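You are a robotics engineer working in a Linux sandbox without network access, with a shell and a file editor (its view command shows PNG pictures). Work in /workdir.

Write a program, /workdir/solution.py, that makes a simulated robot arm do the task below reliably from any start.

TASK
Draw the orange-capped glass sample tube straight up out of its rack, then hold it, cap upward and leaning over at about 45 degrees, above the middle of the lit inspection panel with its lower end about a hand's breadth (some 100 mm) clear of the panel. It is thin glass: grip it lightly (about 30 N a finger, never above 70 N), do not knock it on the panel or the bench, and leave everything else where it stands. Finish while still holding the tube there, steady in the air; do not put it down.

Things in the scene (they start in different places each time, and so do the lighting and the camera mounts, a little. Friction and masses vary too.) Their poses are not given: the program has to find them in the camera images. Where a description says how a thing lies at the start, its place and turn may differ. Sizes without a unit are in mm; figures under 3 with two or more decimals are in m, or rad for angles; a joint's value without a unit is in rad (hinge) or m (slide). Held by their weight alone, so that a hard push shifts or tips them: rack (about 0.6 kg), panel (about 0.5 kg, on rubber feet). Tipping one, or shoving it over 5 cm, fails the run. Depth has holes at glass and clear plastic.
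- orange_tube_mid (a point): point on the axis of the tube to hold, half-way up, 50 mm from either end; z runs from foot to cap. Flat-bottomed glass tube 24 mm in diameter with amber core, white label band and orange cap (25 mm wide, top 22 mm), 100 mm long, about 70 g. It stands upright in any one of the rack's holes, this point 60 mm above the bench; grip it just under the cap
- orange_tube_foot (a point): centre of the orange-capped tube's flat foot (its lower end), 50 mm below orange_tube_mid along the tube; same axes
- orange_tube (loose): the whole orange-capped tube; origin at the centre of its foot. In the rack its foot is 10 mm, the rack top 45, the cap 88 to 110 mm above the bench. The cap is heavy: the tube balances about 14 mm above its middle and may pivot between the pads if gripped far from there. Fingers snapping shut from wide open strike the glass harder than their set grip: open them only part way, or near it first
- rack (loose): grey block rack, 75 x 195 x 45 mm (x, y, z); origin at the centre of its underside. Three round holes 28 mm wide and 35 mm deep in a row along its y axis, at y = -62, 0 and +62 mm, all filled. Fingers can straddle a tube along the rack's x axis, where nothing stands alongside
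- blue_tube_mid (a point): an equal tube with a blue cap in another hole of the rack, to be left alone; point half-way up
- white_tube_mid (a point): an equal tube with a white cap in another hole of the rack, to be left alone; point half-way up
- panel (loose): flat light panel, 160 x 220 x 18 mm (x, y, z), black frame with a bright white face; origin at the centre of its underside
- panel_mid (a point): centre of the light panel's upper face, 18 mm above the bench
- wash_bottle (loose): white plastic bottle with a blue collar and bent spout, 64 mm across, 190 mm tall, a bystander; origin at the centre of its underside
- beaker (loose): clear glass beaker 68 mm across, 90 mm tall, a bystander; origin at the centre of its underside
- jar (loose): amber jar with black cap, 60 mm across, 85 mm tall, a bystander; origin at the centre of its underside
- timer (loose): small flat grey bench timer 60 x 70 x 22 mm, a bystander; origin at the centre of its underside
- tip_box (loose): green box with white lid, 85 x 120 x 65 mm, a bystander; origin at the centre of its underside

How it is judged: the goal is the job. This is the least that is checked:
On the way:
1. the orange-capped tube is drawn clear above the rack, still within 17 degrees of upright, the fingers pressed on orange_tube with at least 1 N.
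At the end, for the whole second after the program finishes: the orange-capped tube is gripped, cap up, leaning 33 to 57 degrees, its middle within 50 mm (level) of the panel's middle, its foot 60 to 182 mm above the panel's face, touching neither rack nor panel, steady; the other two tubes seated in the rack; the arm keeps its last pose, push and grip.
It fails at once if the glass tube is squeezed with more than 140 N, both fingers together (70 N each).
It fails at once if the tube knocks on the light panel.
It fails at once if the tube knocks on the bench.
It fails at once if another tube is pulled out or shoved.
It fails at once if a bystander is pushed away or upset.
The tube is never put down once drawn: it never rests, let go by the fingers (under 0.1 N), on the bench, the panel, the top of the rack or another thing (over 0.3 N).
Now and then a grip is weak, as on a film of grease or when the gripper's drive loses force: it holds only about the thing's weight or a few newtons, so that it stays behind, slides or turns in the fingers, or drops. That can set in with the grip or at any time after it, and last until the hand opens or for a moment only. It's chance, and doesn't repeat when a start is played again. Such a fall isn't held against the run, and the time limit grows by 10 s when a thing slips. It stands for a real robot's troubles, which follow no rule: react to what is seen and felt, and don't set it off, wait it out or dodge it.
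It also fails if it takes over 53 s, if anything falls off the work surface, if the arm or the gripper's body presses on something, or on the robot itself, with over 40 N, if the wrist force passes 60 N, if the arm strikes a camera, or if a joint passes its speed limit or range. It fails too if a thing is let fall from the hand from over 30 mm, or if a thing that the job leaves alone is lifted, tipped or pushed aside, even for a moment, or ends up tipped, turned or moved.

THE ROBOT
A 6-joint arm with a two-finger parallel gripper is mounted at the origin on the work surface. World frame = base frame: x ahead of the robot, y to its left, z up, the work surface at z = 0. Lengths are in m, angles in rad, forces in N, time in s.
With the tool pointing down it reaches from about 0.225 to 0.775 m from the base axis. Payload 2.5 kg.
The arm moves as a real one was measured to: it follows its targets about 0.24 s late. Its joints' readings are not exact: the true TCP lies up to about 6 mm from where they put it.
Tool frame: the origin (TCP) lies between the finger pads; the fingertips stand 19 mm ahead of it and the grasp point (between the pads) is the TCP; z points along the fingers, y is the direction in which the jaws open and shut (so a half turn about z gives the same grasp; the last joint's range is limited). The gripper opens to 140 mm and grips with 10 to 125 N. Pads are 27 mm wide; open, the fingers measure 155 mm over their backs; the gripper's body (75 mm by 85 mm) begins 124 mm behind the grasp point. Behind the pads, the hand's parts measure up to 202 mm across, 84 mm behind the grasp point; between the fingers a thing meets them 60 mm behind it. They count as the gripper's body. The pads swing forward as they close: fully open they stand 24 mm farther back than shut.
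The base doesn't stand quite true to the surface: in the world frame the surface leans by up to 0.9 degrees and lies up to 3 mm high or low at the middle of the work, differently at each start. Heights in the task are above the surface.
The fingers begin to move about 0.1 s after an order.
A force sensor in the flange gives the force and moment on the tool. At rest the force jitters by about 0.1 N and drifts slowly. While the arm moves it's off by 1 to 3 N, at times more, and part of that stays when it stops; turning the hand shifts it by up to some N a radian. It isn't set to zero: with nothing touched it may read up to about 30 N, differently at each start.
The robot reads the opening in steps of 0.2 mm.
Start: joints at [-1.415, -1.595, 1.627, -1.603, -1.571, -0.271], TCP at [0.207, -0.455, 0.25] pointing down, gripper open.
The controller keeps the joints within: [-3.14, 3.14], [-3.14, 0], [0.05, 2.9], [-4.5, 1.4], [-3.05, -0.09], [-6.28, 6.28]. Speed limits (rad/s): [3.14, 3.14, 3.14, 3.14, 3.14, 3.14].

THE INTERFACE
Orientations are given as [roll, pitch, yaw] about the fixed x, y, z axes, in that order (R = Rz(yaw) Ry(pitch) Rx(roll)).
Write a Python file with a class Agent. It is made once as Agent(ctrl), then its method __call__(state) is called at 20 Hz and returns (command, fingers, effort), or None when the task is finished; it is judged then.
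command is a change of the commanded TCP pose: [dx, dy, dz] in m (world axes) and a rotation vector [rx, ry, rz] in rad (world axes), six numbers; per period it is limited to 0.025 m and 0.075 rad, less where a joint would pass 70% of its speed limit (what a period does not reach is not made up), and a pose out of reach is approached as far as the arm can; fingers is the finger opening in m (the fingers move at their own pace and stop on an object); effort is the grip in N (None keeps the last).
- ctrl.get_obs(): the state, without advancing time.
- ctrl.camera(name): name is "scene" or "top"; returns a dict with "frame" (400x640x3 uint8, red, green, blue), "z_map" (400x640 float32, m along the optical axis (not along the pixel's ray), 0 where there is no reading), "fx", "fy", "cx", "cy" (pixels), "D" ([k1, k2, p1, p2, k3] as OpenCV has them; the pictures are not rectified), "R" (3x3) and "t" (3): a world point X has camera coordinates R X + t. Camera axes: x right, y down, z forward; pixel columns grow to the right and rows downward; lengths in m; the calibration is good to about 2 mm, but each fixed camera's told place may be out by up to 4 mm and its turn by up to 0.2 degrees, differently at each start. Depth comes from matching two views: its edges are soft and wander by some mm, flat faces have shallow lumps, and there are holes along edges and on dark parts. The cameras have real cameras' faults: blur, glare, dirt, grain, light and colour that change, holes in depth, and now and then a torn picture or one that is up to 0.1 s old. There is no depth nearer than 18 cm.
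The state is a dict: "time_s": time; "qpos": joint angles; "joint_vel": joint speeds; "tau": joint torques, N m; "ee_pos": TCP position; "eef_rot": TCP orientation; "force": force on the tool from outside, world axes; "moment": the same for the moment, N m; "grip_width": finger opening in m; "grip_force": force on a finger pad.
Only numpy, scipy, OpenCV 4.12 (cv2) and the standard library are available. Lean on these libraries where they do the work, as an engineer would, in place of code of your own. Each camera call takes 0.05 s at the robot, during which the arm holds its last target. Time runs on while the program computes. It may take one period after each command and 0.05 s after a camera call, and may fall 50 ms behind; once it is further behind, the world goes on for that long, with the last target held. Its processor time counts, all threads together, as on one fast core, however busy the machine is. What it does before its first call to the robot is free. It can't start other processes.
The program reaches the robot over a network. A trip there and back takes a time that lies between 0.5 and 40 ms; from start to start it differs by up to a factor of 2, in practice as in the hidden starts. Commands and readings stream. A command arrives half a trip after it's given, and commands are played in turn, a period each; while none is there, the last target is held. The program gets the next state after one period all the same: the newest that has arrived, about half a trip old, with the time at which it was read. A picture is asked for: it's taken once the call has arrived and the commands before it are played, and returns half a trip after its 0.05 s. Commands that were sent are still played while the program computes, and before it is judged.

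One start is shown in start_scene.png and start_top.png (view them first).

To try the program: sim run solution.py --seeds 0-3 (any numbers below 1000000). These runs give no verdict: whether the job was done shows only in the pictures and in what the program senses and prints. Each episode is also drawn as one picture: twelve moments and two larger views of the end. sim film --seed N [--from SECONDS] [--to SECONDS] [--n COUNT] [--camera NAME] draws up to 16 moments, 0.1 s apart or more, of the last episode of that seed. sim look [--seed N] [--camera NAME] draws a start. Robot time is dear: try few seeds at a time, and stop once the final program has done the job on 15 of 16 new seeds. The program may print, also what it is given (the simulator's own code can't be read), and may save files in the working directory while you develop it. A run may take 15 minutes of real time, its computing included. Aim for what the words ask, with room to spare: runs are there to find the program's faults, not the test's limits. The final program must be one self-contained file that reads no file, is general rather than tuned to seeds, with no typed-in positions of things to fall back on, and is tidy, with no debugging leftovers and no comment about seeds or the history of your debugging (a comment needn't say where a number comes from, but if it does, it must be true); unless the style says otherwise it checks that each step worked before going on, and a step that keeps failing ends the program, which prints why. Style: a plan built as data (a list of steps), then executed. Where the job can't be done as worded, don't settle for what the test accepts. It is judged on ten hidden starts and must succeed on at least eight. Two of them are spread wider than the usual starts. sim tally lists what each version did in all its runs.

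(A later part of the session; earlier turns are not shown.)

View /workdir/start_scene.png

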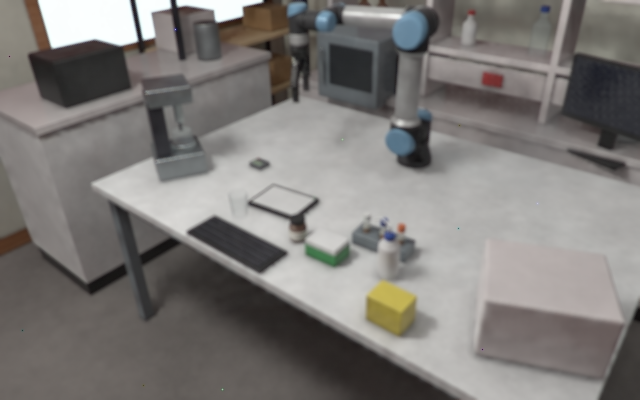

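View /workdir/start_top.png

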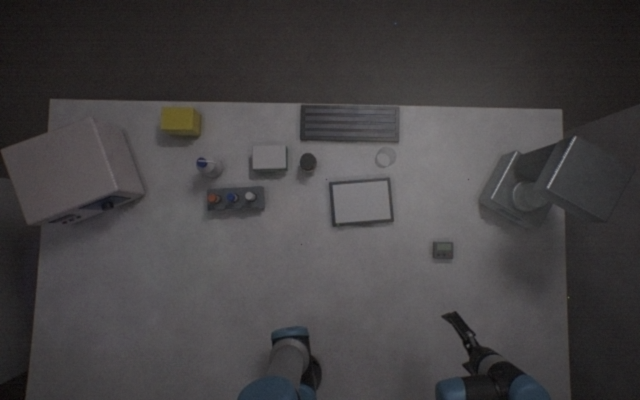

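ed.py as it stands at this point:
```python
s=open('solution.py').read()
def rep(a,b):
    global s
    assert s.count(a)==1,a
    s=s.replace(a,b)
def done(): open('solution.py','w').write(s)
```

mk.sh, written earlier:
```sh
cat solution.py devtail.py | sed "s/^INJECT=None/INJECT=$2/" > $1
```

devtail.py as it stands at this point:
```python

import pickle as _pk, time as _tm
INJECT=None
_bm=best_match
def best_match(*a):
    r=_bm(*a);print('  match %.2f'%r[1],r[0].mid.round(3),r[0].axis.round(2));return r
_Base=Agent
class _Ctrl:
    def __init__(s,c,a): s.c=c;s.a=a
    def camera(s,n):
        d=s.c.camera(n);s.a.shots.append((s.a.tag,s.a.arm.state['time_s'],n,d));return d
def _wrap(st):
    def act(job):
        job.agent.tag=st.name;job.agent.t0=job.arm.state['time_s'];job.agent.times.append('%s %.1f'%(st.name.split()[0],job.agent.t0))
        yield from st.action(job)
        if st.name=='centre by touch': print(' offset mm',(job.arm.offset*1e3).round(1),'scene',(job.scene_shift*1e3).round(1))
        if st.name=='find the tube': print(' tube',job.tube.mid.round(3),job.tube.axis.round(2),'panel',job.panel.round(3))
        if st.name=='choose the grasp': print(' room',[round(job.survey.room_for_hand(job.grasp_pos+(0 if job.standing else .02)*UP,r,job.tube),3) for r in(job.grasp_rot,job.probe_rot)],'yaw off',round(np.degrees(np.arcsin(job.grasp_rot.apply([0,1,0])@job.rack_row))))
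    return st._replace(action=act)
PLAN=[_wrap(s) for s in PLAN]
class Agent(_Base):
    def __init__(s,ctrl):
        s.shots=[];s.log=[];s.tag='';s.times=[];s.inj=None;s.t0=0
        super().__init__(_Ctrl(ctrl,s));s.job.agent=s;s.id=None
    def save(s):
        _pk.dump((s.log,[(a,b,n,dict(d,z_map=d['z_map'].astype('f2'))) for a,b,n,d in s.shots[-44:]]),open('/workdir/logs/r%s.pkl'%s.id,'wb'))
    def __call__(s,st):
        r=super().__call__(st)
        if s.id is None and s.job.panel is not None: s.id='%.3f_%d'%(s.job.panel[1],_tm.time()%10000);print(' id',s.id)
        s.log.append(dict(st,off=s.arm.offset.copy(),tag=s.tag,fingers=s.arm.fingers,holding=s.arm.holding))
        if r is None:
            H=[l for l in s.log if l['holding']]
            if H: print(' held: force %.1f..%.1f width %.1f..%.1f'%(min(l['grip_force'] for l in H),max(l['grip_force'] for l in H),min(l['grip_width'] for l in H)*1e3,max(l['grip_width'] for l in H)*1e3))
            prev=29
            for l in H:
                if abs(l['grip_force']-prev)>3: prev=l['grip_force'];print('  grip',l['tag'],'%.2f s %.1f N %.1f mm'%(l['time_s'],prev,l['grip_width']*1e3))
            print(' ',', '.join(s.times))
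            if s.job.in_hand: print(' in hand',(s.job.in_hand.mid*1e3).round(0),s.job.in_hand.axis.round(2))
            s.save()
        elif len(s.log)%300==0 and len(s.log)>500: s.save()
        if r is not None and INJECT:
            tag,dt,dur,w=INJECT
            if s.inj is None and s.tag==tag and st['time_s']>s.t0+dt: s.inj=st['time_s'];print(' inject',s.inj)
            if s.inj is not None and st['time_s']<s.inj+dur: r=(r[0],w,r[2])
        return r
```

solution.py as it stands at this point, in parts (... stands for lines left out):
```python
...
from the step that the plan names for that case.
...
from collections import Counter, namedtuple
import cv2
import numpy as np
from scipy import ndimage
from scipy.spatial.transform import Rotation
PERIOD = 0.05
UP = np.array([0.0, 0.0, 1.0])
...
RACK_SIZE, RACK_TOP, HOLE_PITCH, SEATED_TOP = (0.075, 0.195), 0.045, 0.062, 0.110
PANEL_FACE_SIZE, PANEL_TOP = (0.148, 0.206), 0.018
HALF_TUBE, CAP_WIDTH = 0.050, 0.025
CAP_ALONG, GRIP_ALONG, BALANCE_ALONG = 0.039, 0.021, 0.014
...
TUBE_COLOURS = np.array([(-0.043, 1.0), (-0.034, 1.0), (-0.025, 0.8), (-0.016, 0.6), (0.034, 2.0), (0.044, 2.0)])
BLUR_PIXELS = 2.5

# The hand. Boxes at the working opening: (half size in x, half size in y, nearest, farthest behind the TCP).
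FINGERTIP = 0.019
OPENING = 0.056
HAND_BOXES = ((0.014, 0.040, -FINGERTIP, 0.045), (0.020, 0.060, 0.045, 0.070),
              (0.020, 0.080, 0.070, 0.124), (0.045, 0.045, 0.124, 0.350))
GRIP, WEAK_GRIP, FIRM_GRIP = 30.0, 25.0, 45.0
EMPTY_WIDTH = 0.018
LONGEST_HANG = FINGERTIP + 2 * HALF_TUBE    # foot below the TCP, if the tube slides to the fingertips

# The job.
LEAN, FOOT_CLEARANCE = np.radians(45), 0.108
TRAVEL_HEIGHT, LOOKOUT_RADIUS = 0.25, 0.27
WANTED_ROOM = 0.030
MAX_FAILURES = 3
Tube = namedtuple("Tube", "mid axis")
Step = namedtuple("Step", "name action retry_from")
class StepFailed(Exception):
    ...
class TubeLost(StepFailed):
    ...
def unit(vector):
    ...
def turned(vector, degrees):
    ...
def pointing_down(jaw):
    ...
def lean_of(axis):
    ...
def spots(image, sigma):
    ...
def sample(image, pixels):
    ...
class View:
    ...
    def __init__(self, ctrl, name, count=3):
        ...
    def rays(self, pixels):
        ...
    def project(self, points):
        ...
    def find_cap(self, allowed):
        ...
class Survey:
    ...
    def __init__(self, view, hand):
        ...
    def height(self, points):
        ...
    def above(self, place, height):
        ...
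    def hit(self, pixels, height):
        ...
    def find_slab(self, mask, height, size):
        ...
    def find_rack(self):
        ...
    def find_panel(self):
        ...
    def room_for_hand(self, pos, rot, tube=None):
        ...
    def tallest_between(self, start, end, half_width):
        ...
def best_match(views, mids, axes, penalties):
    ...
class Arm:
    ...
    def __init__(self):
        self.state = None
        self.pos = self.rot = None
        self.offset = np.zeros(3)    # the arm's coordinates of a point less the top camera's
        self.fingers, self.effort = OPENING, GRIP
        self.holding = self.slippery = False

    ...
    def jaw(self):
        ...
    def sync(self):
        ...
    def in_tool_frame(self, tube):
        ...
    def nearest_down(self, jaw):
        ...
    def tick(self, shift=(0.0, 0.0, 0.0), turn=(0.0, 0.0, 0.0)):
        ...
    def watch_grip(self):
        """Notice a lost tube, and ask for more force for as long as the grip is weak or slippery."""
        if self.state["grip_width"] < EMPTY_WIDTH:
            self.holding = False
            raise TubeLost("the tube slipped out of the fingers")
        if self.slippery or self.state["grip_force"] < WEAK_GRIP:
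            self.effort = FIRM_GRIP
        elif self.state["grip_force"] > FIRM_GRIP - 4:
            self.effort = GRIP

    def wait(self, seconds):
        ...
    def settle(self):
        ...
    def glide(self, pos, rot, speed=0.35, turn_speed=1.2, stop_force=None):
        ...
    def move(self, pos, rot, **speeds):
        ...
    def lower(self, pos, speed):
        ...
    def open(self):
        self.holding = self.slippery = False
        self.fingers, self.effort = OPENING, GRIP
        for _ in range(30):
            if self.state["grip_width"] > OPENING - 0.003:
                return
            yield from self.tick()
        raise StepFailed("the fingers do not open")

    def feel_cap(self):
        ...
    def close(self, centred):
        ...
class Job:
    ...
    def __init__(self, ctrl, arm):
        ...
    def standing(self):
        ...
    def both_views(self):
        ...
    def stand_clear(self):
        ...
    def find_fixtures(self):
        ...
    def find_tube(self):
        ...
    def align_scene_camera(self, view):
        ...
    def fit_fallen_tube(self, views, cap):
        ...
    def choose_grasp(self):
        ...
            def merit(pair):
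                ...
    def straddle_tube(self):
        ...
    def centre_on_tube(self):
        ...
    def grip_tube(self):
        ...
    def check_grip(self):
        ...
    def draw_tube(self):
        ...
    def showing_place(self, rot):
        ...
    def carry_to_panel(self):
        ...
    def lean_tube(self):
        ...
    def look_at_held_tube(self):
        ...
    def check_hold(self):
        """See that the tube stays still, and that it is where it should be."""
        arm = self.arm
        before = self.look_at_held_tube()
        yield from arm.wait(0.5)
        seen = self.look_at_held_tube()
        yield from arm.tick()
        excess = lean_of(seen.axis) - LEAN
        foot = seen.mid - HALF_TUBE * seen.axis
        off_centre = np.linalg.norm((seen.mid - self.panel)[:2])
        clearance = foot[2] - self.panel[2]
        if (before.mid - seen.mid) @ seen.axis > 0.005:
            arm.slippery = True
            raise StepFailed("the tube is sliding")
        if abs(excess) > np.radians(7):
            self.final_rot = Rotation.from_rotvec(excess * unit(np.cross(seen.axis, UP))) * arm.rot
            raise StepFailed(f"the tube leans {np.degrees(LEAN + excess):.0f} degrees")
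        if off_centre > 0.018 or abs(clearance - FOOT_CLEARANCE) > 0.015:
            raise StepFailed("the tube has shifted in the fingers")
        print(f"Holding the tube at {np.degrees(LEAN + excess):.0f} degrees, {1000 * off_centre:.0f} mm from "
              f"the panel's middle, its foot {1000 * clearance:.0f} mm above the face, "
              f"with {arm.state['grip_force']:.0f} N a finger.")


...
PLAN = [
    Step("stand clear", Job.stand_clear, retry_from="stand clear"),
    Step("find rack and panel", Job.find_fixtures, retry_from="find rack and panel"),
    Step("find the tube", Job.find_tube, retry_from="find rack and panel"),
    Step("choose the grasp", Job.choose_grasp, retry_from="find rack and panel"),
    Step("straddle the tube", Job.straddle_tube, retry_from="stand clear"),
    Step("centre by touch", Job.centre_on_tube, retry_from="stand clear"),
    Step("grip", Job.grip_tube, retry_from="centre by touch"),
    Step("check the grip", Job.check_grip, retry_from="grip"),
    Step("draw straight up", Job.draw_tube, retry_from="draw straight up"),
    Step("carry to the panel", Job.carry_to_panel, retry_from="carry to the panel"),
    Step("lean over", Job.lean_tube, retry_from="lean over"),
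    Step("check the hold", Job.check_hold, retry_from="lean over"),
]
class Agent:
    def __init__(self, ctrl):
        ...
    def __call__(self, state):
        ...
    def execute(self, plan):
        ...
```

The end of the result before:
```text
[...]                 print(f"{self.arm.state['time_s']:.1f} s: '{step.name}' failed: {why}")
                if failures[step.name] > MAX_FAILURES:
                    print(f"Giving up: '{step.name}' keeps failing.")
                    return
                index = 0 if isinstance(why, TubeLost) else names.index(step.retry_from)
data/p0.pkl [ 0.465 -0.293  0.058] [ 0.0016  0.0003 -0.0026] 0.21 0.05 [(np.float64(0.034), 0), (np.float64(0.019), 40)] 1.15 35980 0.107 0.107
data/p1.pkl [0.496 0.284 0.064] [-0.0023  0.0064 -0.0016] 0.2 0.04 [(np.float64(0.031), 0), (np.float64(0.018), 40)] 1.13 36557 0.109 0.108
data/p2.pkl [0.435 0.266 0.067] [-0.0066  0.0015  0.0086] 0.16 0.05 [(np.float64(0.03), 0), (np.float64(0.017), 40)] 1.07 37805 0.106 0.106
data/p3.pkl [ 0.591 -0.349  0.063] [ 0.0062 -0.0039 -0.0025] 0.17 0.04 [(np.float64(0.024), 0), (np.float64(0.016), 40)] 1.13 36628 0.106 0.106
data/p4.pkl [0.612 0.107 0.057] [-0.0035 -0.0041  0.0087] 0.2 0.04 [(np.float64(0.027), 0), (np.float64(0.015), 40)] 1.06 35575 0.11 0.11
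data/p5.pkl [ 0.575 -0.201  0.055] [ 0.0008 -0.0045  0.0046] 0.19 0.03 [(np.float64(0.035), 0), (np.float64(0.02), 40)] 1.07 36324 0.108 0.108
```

```bash
cd /workdir; sim run solution.py --seeds 100-107
```

```text
seed 100: ran (24.85 s, 0.05 s of it while the program computed)
  peaks (forces smoothed over 0.04 s; joint_speed as a share of its limit): {'wrist_N': 1.39, 'joint_speed': 0.49}
  printed:
    Holding the tube at 45 degrees, 8 mm from the panel's middle, its foot 101 mm above the face, with 29 N a finger.
seed 101: ran (23.55 s, 0.07 s of it while the program computed)
  peaks (forces smoothed over 0.04 s; joint_speed as a share of its limit): {'wrist_N': 1.63, 'joint_speed': 0.48}
  printed:
    Holding the tube at 45 degrees, 4 mm from the panel's middle, its foot 108 mm above the face, with 29 N a finger.
seed 102: ran (25.91 s)
  peaks (forces smoothed over 0.04 s; joint_speed as a share of its limit): {'wrist_N': 1.39, 'joint_speed': 0.5}
  printed:
    Holding the tube at 45 degrees, 3 mm from the panel's middle, its foot 105 mm above the face, with 29 N a finger.
seed 103: ran (24.34 s, 0.05 s of it while the program computed)
  peaks (forces smoothed over 0.04 s; joint_speed as a share of its limit): {'wrist_N': 1.45, 'joint_speed': 0.51}
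  printed:
    Holding the tube at 45 degrees, 12 mm from the panel's middle, its foot 114 mm above the face, with 29 N a finger.
seed 104: ran (24.8 s, 0.11 s of it while the program computed)
  peaks (forces smoothed over 0.04 s; joint_speed as a share of its limit): {'wrist_N': 1.49, 'joint_speed': 0.51}
  printed:
    Holding the tube at 45 degrees, 7 mm from the panel's middle, its foot 101 mm above the face, with 43 N a finger.
seed 105: ran (26.8 s, 0.06 s of it while the program computed)
  peaks (forces smoothed over 0.04 s; joint_speed as a share of its limit): {'wrist_N': 1.43, 'joint_speed': 0.33}
  printed:
    Holding the tube at 45 degrees, 6 mm from the panel's middle, its foot 104 mm above the face, with 29 N a finger.
seed 106: ran (24.01 s, 0.1 s of it while the program computed)
  peaks (forces smoothed over 0.04 s; joint_speed as a share of its limit): {'wrist_N': 1.41, 'joint_speed': 0.51}
  printed:
    Holding the tube at 45 degrees, 7 mm from the panel's middle, its foot 111 mm above the face, with 29 N a finger.
seed 107: ran (25.41 s, 0.05 s of it while the program computed)
  peaks (forces smoothed over 0.04 s; joint_speed as a share of its limit): {'wrist_N': 1.37, 'joint_speed': 0.46}
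  printed:
    Holding the tube at 45 degrees, 5 mm from the panel's middle, its foot 104 mm above the face, with 29 N a finger.
seed 100 drawn, picture: /workdir/pics/film_38_100.png
seed 101 drawn, picture: /workdir/pics/film_38_101.png
seed 102 drawn, picture: /workdir/pics/film_38_102.png
seed 103 drawn, picture: /workdir/pics/film_38_103.png
seed 104 drawn, picture: /workdir/pics/film_38_104.png
seed 105 drawn, picture: /workdir/pics/film_38_105.png
seed 106 drawn, picture: /workdir/pics/film_38_106.png
seed 107 drawn, picture: /workdir/pics/film_38_107.png
8 run
```

```bash
cd /workdir; rm -f logs/*; sh mk.sh i1.py "('carry to the panel',0.5,0.6,0.0232)"; sim run i1.py --seeds 104 | cut -c1-200 | head -50
```

View /workdir/pics/film_38_104.png

```text
seed 104: ran (25.29 s, 0.05 s of it while the program computed)
  peaks (forces smoothed over 0.04 s; joint_speed as a share of its limit): {'wrist_N': 1.41, 'joint_speed': 0.51}
  printed:
     id -0.066_8937
     tube [0.469 0.3   0.056] [0. 0. 1.] panel [ 0.569 -0.066  0.01 ]
     room [np.float64(0.028), np.float64(0.015)] yaw off 0
     offset mm [3.9 0.6 5.1] scene [-1.9 -4.3  6.1]
     inject 18.2333
      match 0.26 [ 0.569 -0.069  0.151] [0.08 0.7  0.71]
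      match 0.26 [ 0.569 -0.069  0.151] [0.08 0.7  0.71]
    Holding the tube at 45 degrees, 3 mm from the panel's middle, its foot 105 mm above the face, with 29 N a finger.
     held: force 29.1..29.3 width 23.7..23.7
      stand 0.0, find 0.0, find 0.4, choose 0.8, straddle 0.8, centre 7.5, grip 13.4, check 15.0, draw 15.0, carry 17.7, lean 20.6, check 22.7
     in hand [-0. -0. 25.] [-0. -0. -1.]
seed 104 drawn, picture: /workdir/pics/film_39_104.png
1 run
```

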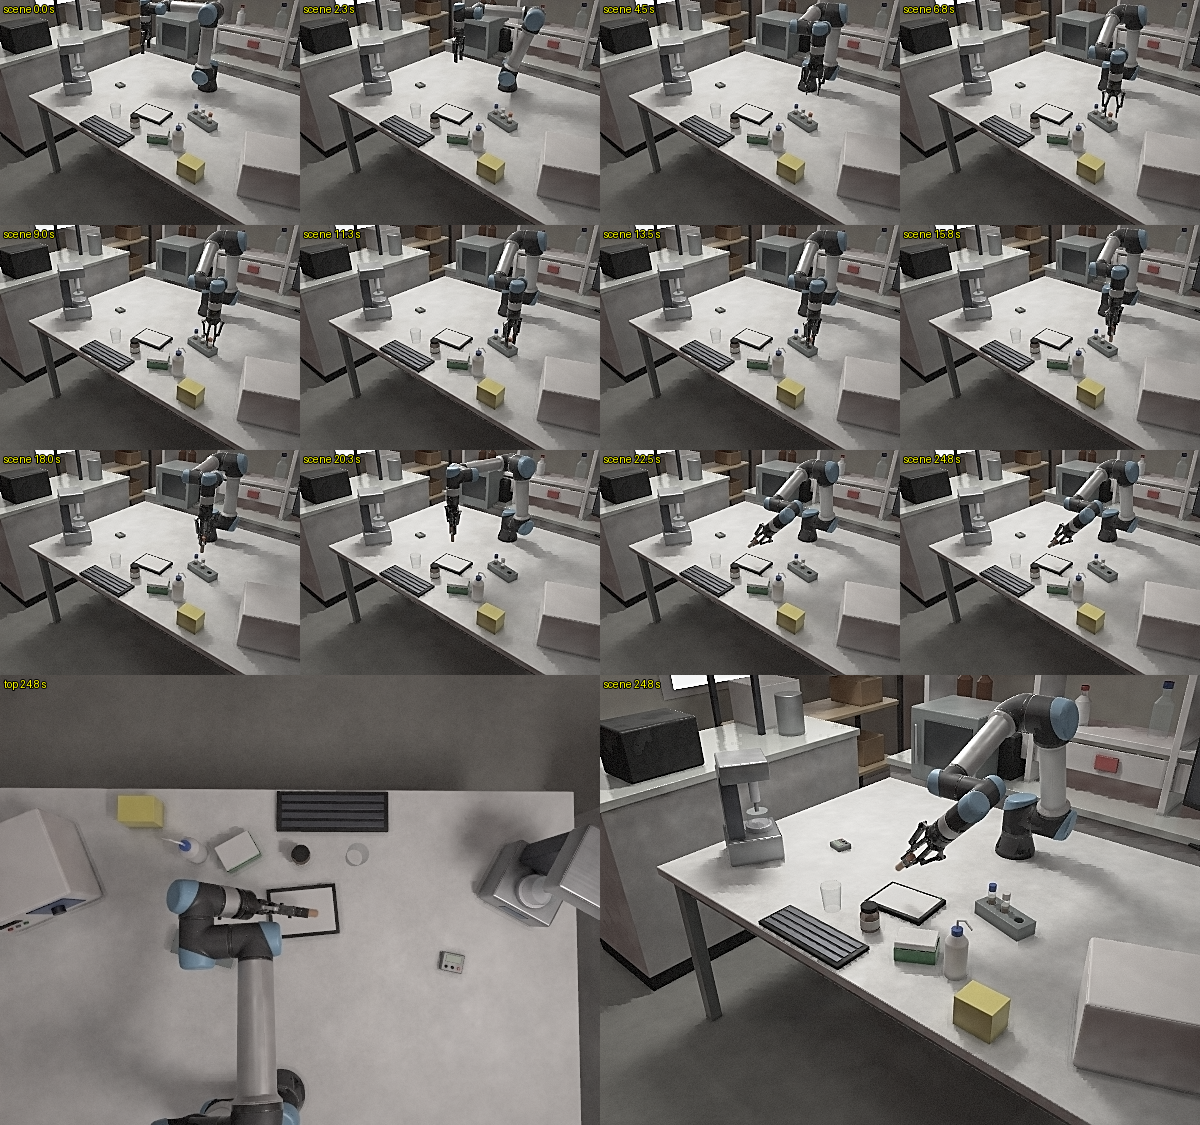

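```bash
cd /workdir; sh mk.sh i1.py "('carry to the panel',0.5,0.6,0.0)"; sed -i 's/r=(r\[0\],w,r\[2\])/r=(r[0],w,10.)/' i1.py; sim run i1.py --seeds 104 | cut -c1-200 | head -40
```

```text
seed 104: ran (25.24 s, 0.05 s of it while the program computed)
  peaks (forces smoothed over 0.04 s; joint_speed as a share of its limit): {'wrist_N': 1.41, 'joint_speed': 0.51}
  printed:
     id -0.066_9036
     tube [0.469 0.3   0.056] [0. 0. 1.] panel [ 0.569 -0.066  0.01 ]
     room [np.float64(0.028), np.float64(0.015)] yaw off 0
     offset mm [3.9 0.6 5.1] scene [-1.9 -4.3  6.1]
     inject 18.2333
      match 0.26 [ 0.569 -0.069  0.151] [0.08 0.7  0.71]
      match 0.26 [ 0.569 -0.069  0.151] [0.08 0.7  0.71]
    Holding the tube at 45 degrees, 3 mm from the panel's middle, its foot 105 mm above the face, with 29 N a finger.
     held: force 29.1..29.3 width 23.7..23.7
      stand 0.0, find 0.0, find 0.4, choose 0.8, straddle 0.8, centre 7.5, grip 13.4, check 15.0, draw 15.0, carry 17.7, lean 20.6, check 22.7
     in hand [-0. -0. 25.] [-0. -0. -1.]
seed 104 drawn, picture: /workdir/pics/film_40_104.png
1 run
```

```bash
cd /workdir; python3 - <<'E'
from ed import *
rep("30.0, 25.0, 45.0","30.0, 25.0, 40.0")
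rep("Notice a lost tube, and ask for more force for as long as the grip is weak or slippery.","Notice a lost tube, and tighten a grip that has gone weak.")
rep('''        if self.slippery or self.state["grip_force"] < WEAK_GRIP:
            self.effort = FIRM_GRIP
        elif self.state["grip_force"] > FIRM_GRIP - 4:
            self.effort = GRIP
''','''        if self.state["grip_force"] < WEAK_GRIP:
            self.effort = FIRM_GRIP
''')
rep("arm.slippery = True","arm.effort = FIRM_GRIP")
import ed
ed.s=ed.s.replace("self.holding = self.slippery = False","self.holding = False")
done()
E
grep -n slippery solution.py; sim run solution.py --seeds 200-207 | grep -v printed:
```

```text
seed 200: ran (25.09 s, 0.05 s of it while the program computed)
  peaks (forces smoothed over 0.04 s; joint_speed as a share of its limit): {'wrist_N': 1.38, 'joint_speed': 0.38}
    Holding the tube at 45 degrees, 3 mm from the panel's middle, its foot 105 mm above the face, with 29 N a finger.
seed 201: ran (26.23 s)
  peaks (forces smoothed over 0.04 s; joint_speed as a share of its limit): {'wrist_N': 1.39, 'joint_speed': 0.46}
    Holding the tube at 45 degrees, 5 mm from the panel's middle, its foot 104 mm above the face, with 29 N a finger.
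seed 202: ran (24.01 s, 0.07 s of it while the program computed)
  peaks (forces smoothed over 0.04 s; joint_speed as a share of its limit): {'wrist_N': 1.41, 'joint_speed': 0.43}
    Holding the tube at 45 degrees, 2 mm from the panel's middle, its foot 107 mm above the face, with 29 N a finger.
seed 203: ran (25.59 s)
  peaks (forces smoothed over 0.04 s; joint_speed as a share of its limit): {'wrist_N': 1.41, 'joint_speed': 0.46}
    Holding the tube at 45 degrees, 8 mm from the panel's middle, its foot 101 mm above the face, with 29 N a finger.
seed 204: ran (28.47 s)
  peaks (forces smoothed over 0.04 s; joint_speed as a share of its limit): {'wrist_N': 1.39, 'joint_speed': 0.47}
    14.6 s: 'check the grip' failed: the grip is only 22.4 N
    Holding the tube at 45 degrees, 4 mm from the panel's middle, its foot 112 mm above the face, with 29 N a finger.
seed 205: ran (26.31 s, 0.05 s of it while the program computed)
  peaks (forces smoothed over 0.04 s; joint_speed as a share of its limit): {'wrist_N': 1.42, 'joint_speed': 0.35}
    Holding the tube at 45 degrees, 0 mm from the panel's middle, its foot 108 mm above the face, with 29 N a finger.
seed 206: ran (29.21 s)
  peaks (forces smoothed over 0.04 s; joint_speed as a share of its limit): {'wrist_N': 1.38, 'joint_speed': 0.33}
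    25.9 s: 'check the hold' failed: the tube is sliding
    Holding the tube at 45 degrees, 4 mm from the panel's middle, its foot 112 mm above the face, with 39 N a finger.
seed 207: ran (24.22 s)
  peaks (forces smoothed over 0.04 s; joint_speed as a share of its limit): {'wrist_N': 1.4, 'joint_speed': 0.45}
    Holding the tube at 45 degrees, 0 mm from the panel's middle, its foot 108 mm above the face, with 29 N a finger.
seed 200 drawn, picture: /workdir/pics/film_48_200.png
seed 201 drawn, picture: /workdir/pics/film_48_201.png
seed 202 drawn, picture: /workdir/pics/film_48_202.png
seed 203 drawn, picture: /workdir/pics/film_48_203.png
seed 204 drawn, picture: /workdir/pics/film_48_204.png
seed 205 drawn, picture: /workdir/pics/film_48_205.png
seed 206 drawn, picture: /workdir/pics/film_48_206.png
seed 207 drawn, picture: /workdir/pics/film_48_207.png
8 run
```

```bash
cd /workdir; sim run solution.py --seeds 208-215 | grep -v printed:; python3 - <<'E'
import cv2,glob,numpy as np
ims=[cv2.imread(sorted(glob.glob(f'pics/film_*_{s}.png'))[-1])[675:] for s in range(200,216)]
t=[]
for s,i in zip(range(200,216),ims):
    x=np.hstack([i[90:330,100:500],i[100:340,720:1120]]);cv2.putText(x,str(s),(5,20),0,.7,(0,255,255),2);t.append(x)
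for n,k in(('a',0),('b',8)): cv2.imwrite(n+'.png',cv2.resize(np.vstack([np.hstack(t[k+2*j:k+2*j+2]) for j in range(4)]),None,fx=1.2,fy=1.2))
E
```

View /workdir/a.png

View /workdir/b.png

```text
seed 208: ran (25.98 s, 0.07 s of it while the program computed)
  peaks (forces smoothed over 0.04 s; joint_speed as a share of its limit): {'wrist_N': 1.53, 'joint_speed': 0.46}
    Holding the tube at 45 degrees, 13 mm from the panel's middle, its foot 102 mm above the face, with 29 N a finger.
seed 209: ran (24.07 s)
  peaks (forces smoothed over 0.04 s; joint_speed as a share of its limit): {'wrist_N': 1.45, 'joint_speed': 0.33}
    Holding the tube at 45 degrees, 1 mm from the panel's middle, its foot 109 mm above the face, with 29 N a finger.
seed 210: ran (23.91 s)
  peaks (forces smoothed over 0.04 s; joint_speed as a share of its limit): {'wrist_N': 1.49, 'joint_speed': 0.34}
    Holding the tube at 45 degrees, 7 mm from the panel's middle, its foot 111 mm above the face, with 29 N a finger.
seed 211: ran (25.02 s)
  peaks (forces smoothed over 0.04 s; joint_speed as a share of its limit): {'wrist_N': 1.39, 'joint_speed': 0.49}
    Holding the tube at 45 degrees, 5 mm from the panel's middle, its foot 105 mm above the face, with 29 N a finger.
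seed 212: ran (23.79 s, 0.07 s of it while the program computed)
  peaks (forces smoothed over 0.04 s; joint_speed as a share of its limit): {'wrist_N': 1.47, 'joint_speed': 0.46}
    Holding the tube at 45 degrees, 7 mm from the panel's middle, its foot 111 mm above the face, with 29 N a finger.
seed 213: ran (23.01 s)
  peaks (forces smoothed over 0.04 s; joint_speed as a share of its limit): {'wrist_N': 1.56, 'joint_speed': 0.53}
    Holding the tube at 45 degrees, 8 mm from the panel's middle, its foot 112 mm above the face, with 29 N a finger.
seed 214: ran (25.18 s, 0.06 s of it while the program computed)
  peaks (forces smoothed over 0.04 s; joint_speed as a share of its limit): {'wrist_N': 1.92, 'joint_speed': 0.33}
    Holding the tube at 45 degrees, 7 mm from the panel's middle, its foot 101 mm above the face, with 29 N a finger.
seed 215: ran (23.15 s, 0.05 s of it while the program computed)
  peaks (forces smoothed over 0.04 s; joint_speed as a share of its limit): {'wrist_N': 1.86, 'joint_speed': 0.44}
    Holding the tube at 45 degrees, 3 mm from the panel's middle, its foot 105 mm above the face, with 29 N a finger.
seed 208 drawn, picture: /workdir/pics/film_56_208.png
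seed 209 drawn, picture: /workdir/pics/film_56_209.png
seed 210 drawn, picture: /workdir/pics/film_56_210.png
seed 211 drawn, picture: /workdir/pics/film_56_211.png
seed 212 drawn, picture: /workdir/pics/film_56_212.png
seed 213 drawn, picture: /workdir/pics/film_56_213.png
seed 214 drawn, picture: /workdir/pics/film_56_214.png
seed 215 drawn, picture: /workdir/pics/film_56_215.png
8 run
```

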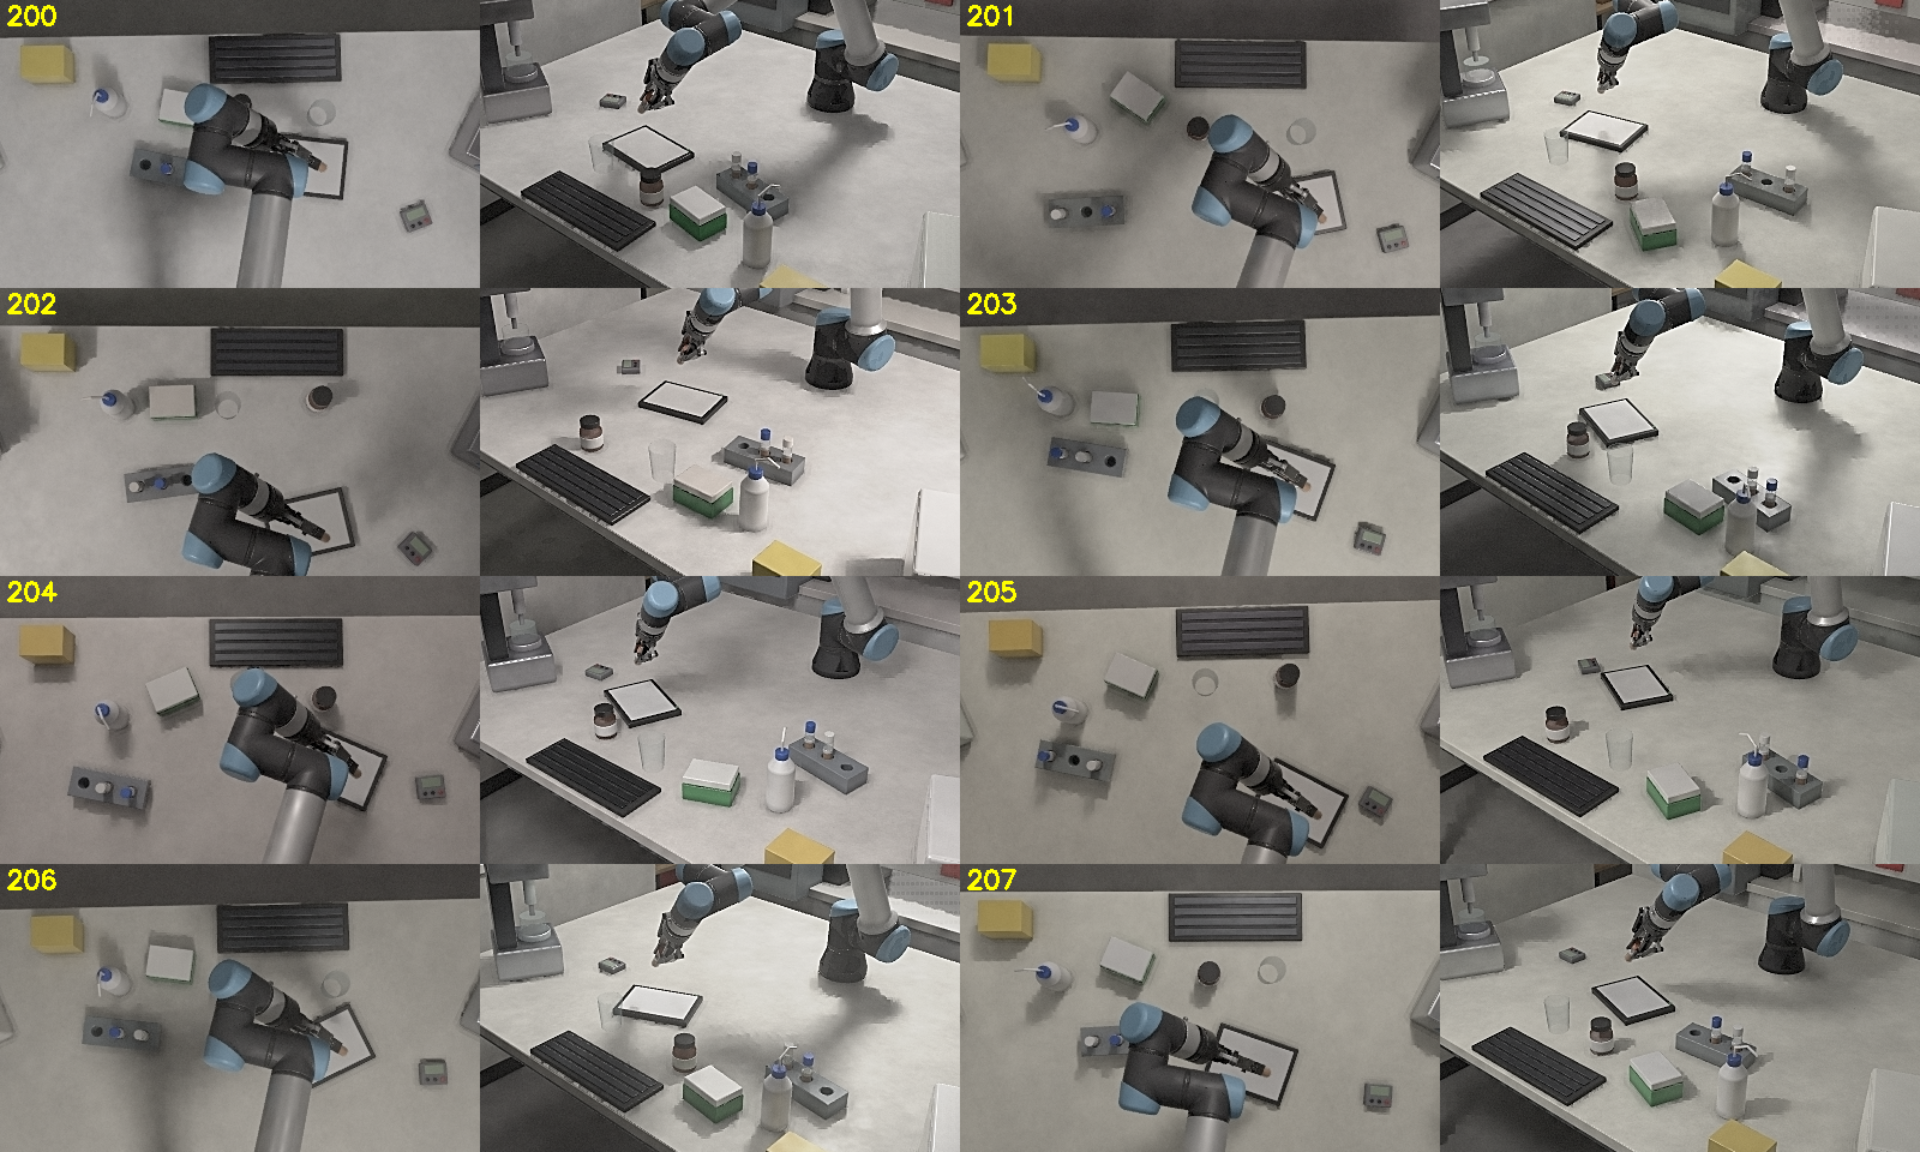

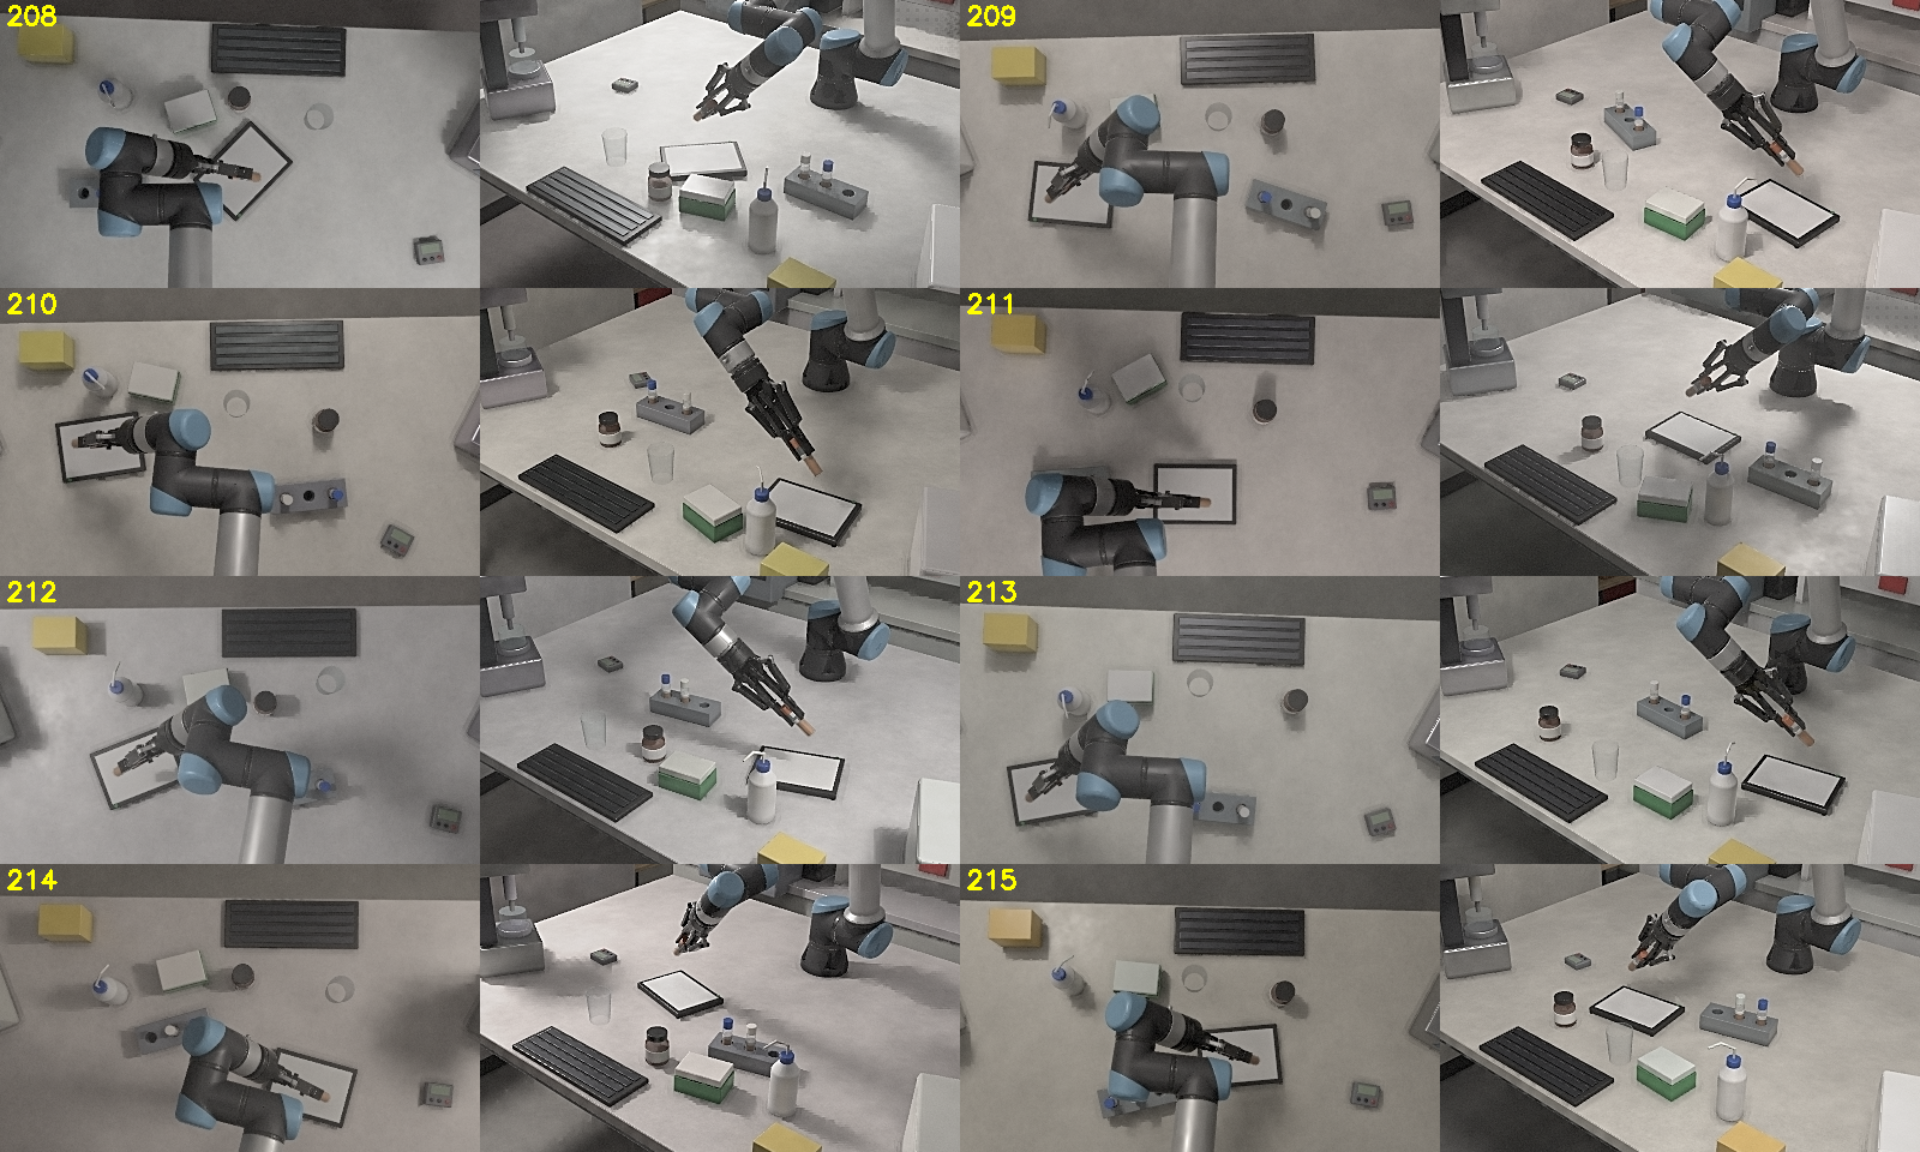

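```bash
cd /workdir; sim tally; rm -rf data logs __pycache__ a.png b.png c.png t[0-9]*.py v.py v2.py i1.py i2.py dev.py devtail.py ed.py mk.sh exp1.py percep.py probe.py; ls; grep -nE "open\(['\"]|seed|pickle" solution.py
```

```text
versions 1-2: 10 runs
version 3, dev.py: 4 runs, on seeds 1,4-6; peak wrist force 2 N, highest fall 0 mm, largest shift of a thing to be left alone 0 mm
version 4, i1.py: 1 runs, on seeds 7; peak wrist force 19 N, highest fall 123 mm, largest shift of a thing to be left alone 0 mm
version 5, i2.py: 1 runs, on seeds 8; peak wrist force 19 N, highest fall 43 mm, largest shift of a thing to be left alone 0 mm
version 6, dev.py: 8 runs, on seeds 10-17; peak wrist force 2 N, highest fall 0 mm, largest shift of a thing to be left alone 2 mm
version 7, i1.py: 1 runs, on seeds 18; peak wrist force 2 N, highest fall 0 mm, largest shift of a thing to be left alone 0 mm
version 8, i2.py: 1 runs, on seeds 19; peak wrist force 28 N, highest fall 95 mm, largest shift of a thing to be left alone 0 mm
version 9, dev.py: 3 runs, on seeds 17-18,20; peak wrist force 1 N, highest fall 0 mm, largest shift of a thing to be left alone 0 mm
version 10, i1.py: 1 runs, on seeds 21; peak wrist force 2 N, highest fall 0 mm, largest shift of a thing to be left alone 0 mm
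version 11, solution.py: 8 runs, on seeds 100-107; peak wrist force 2 N, highest fall 0 mm, largest shift of a thing to be left alone 0 mm
version 12, i1.py: 1 runs, on seeds 104; peak wrist force 1 N, highest fall 0 mm, largest shift of a thing to be left alone 0 mm
version 13, i1.py: 1 runs, on seeds 104; peak wrist force 1 N, highest fall 0 mm, largest shift of a thing to be left alone 0 mm
version 14, solution.py as it stands: 16 runs, on seeds 200-215; peak wrist force 2 N, highest fall 0 mm, largest shift of a thing to be left alone 1 mm
pics
solution.py
start_scene.png
start_top.png
```

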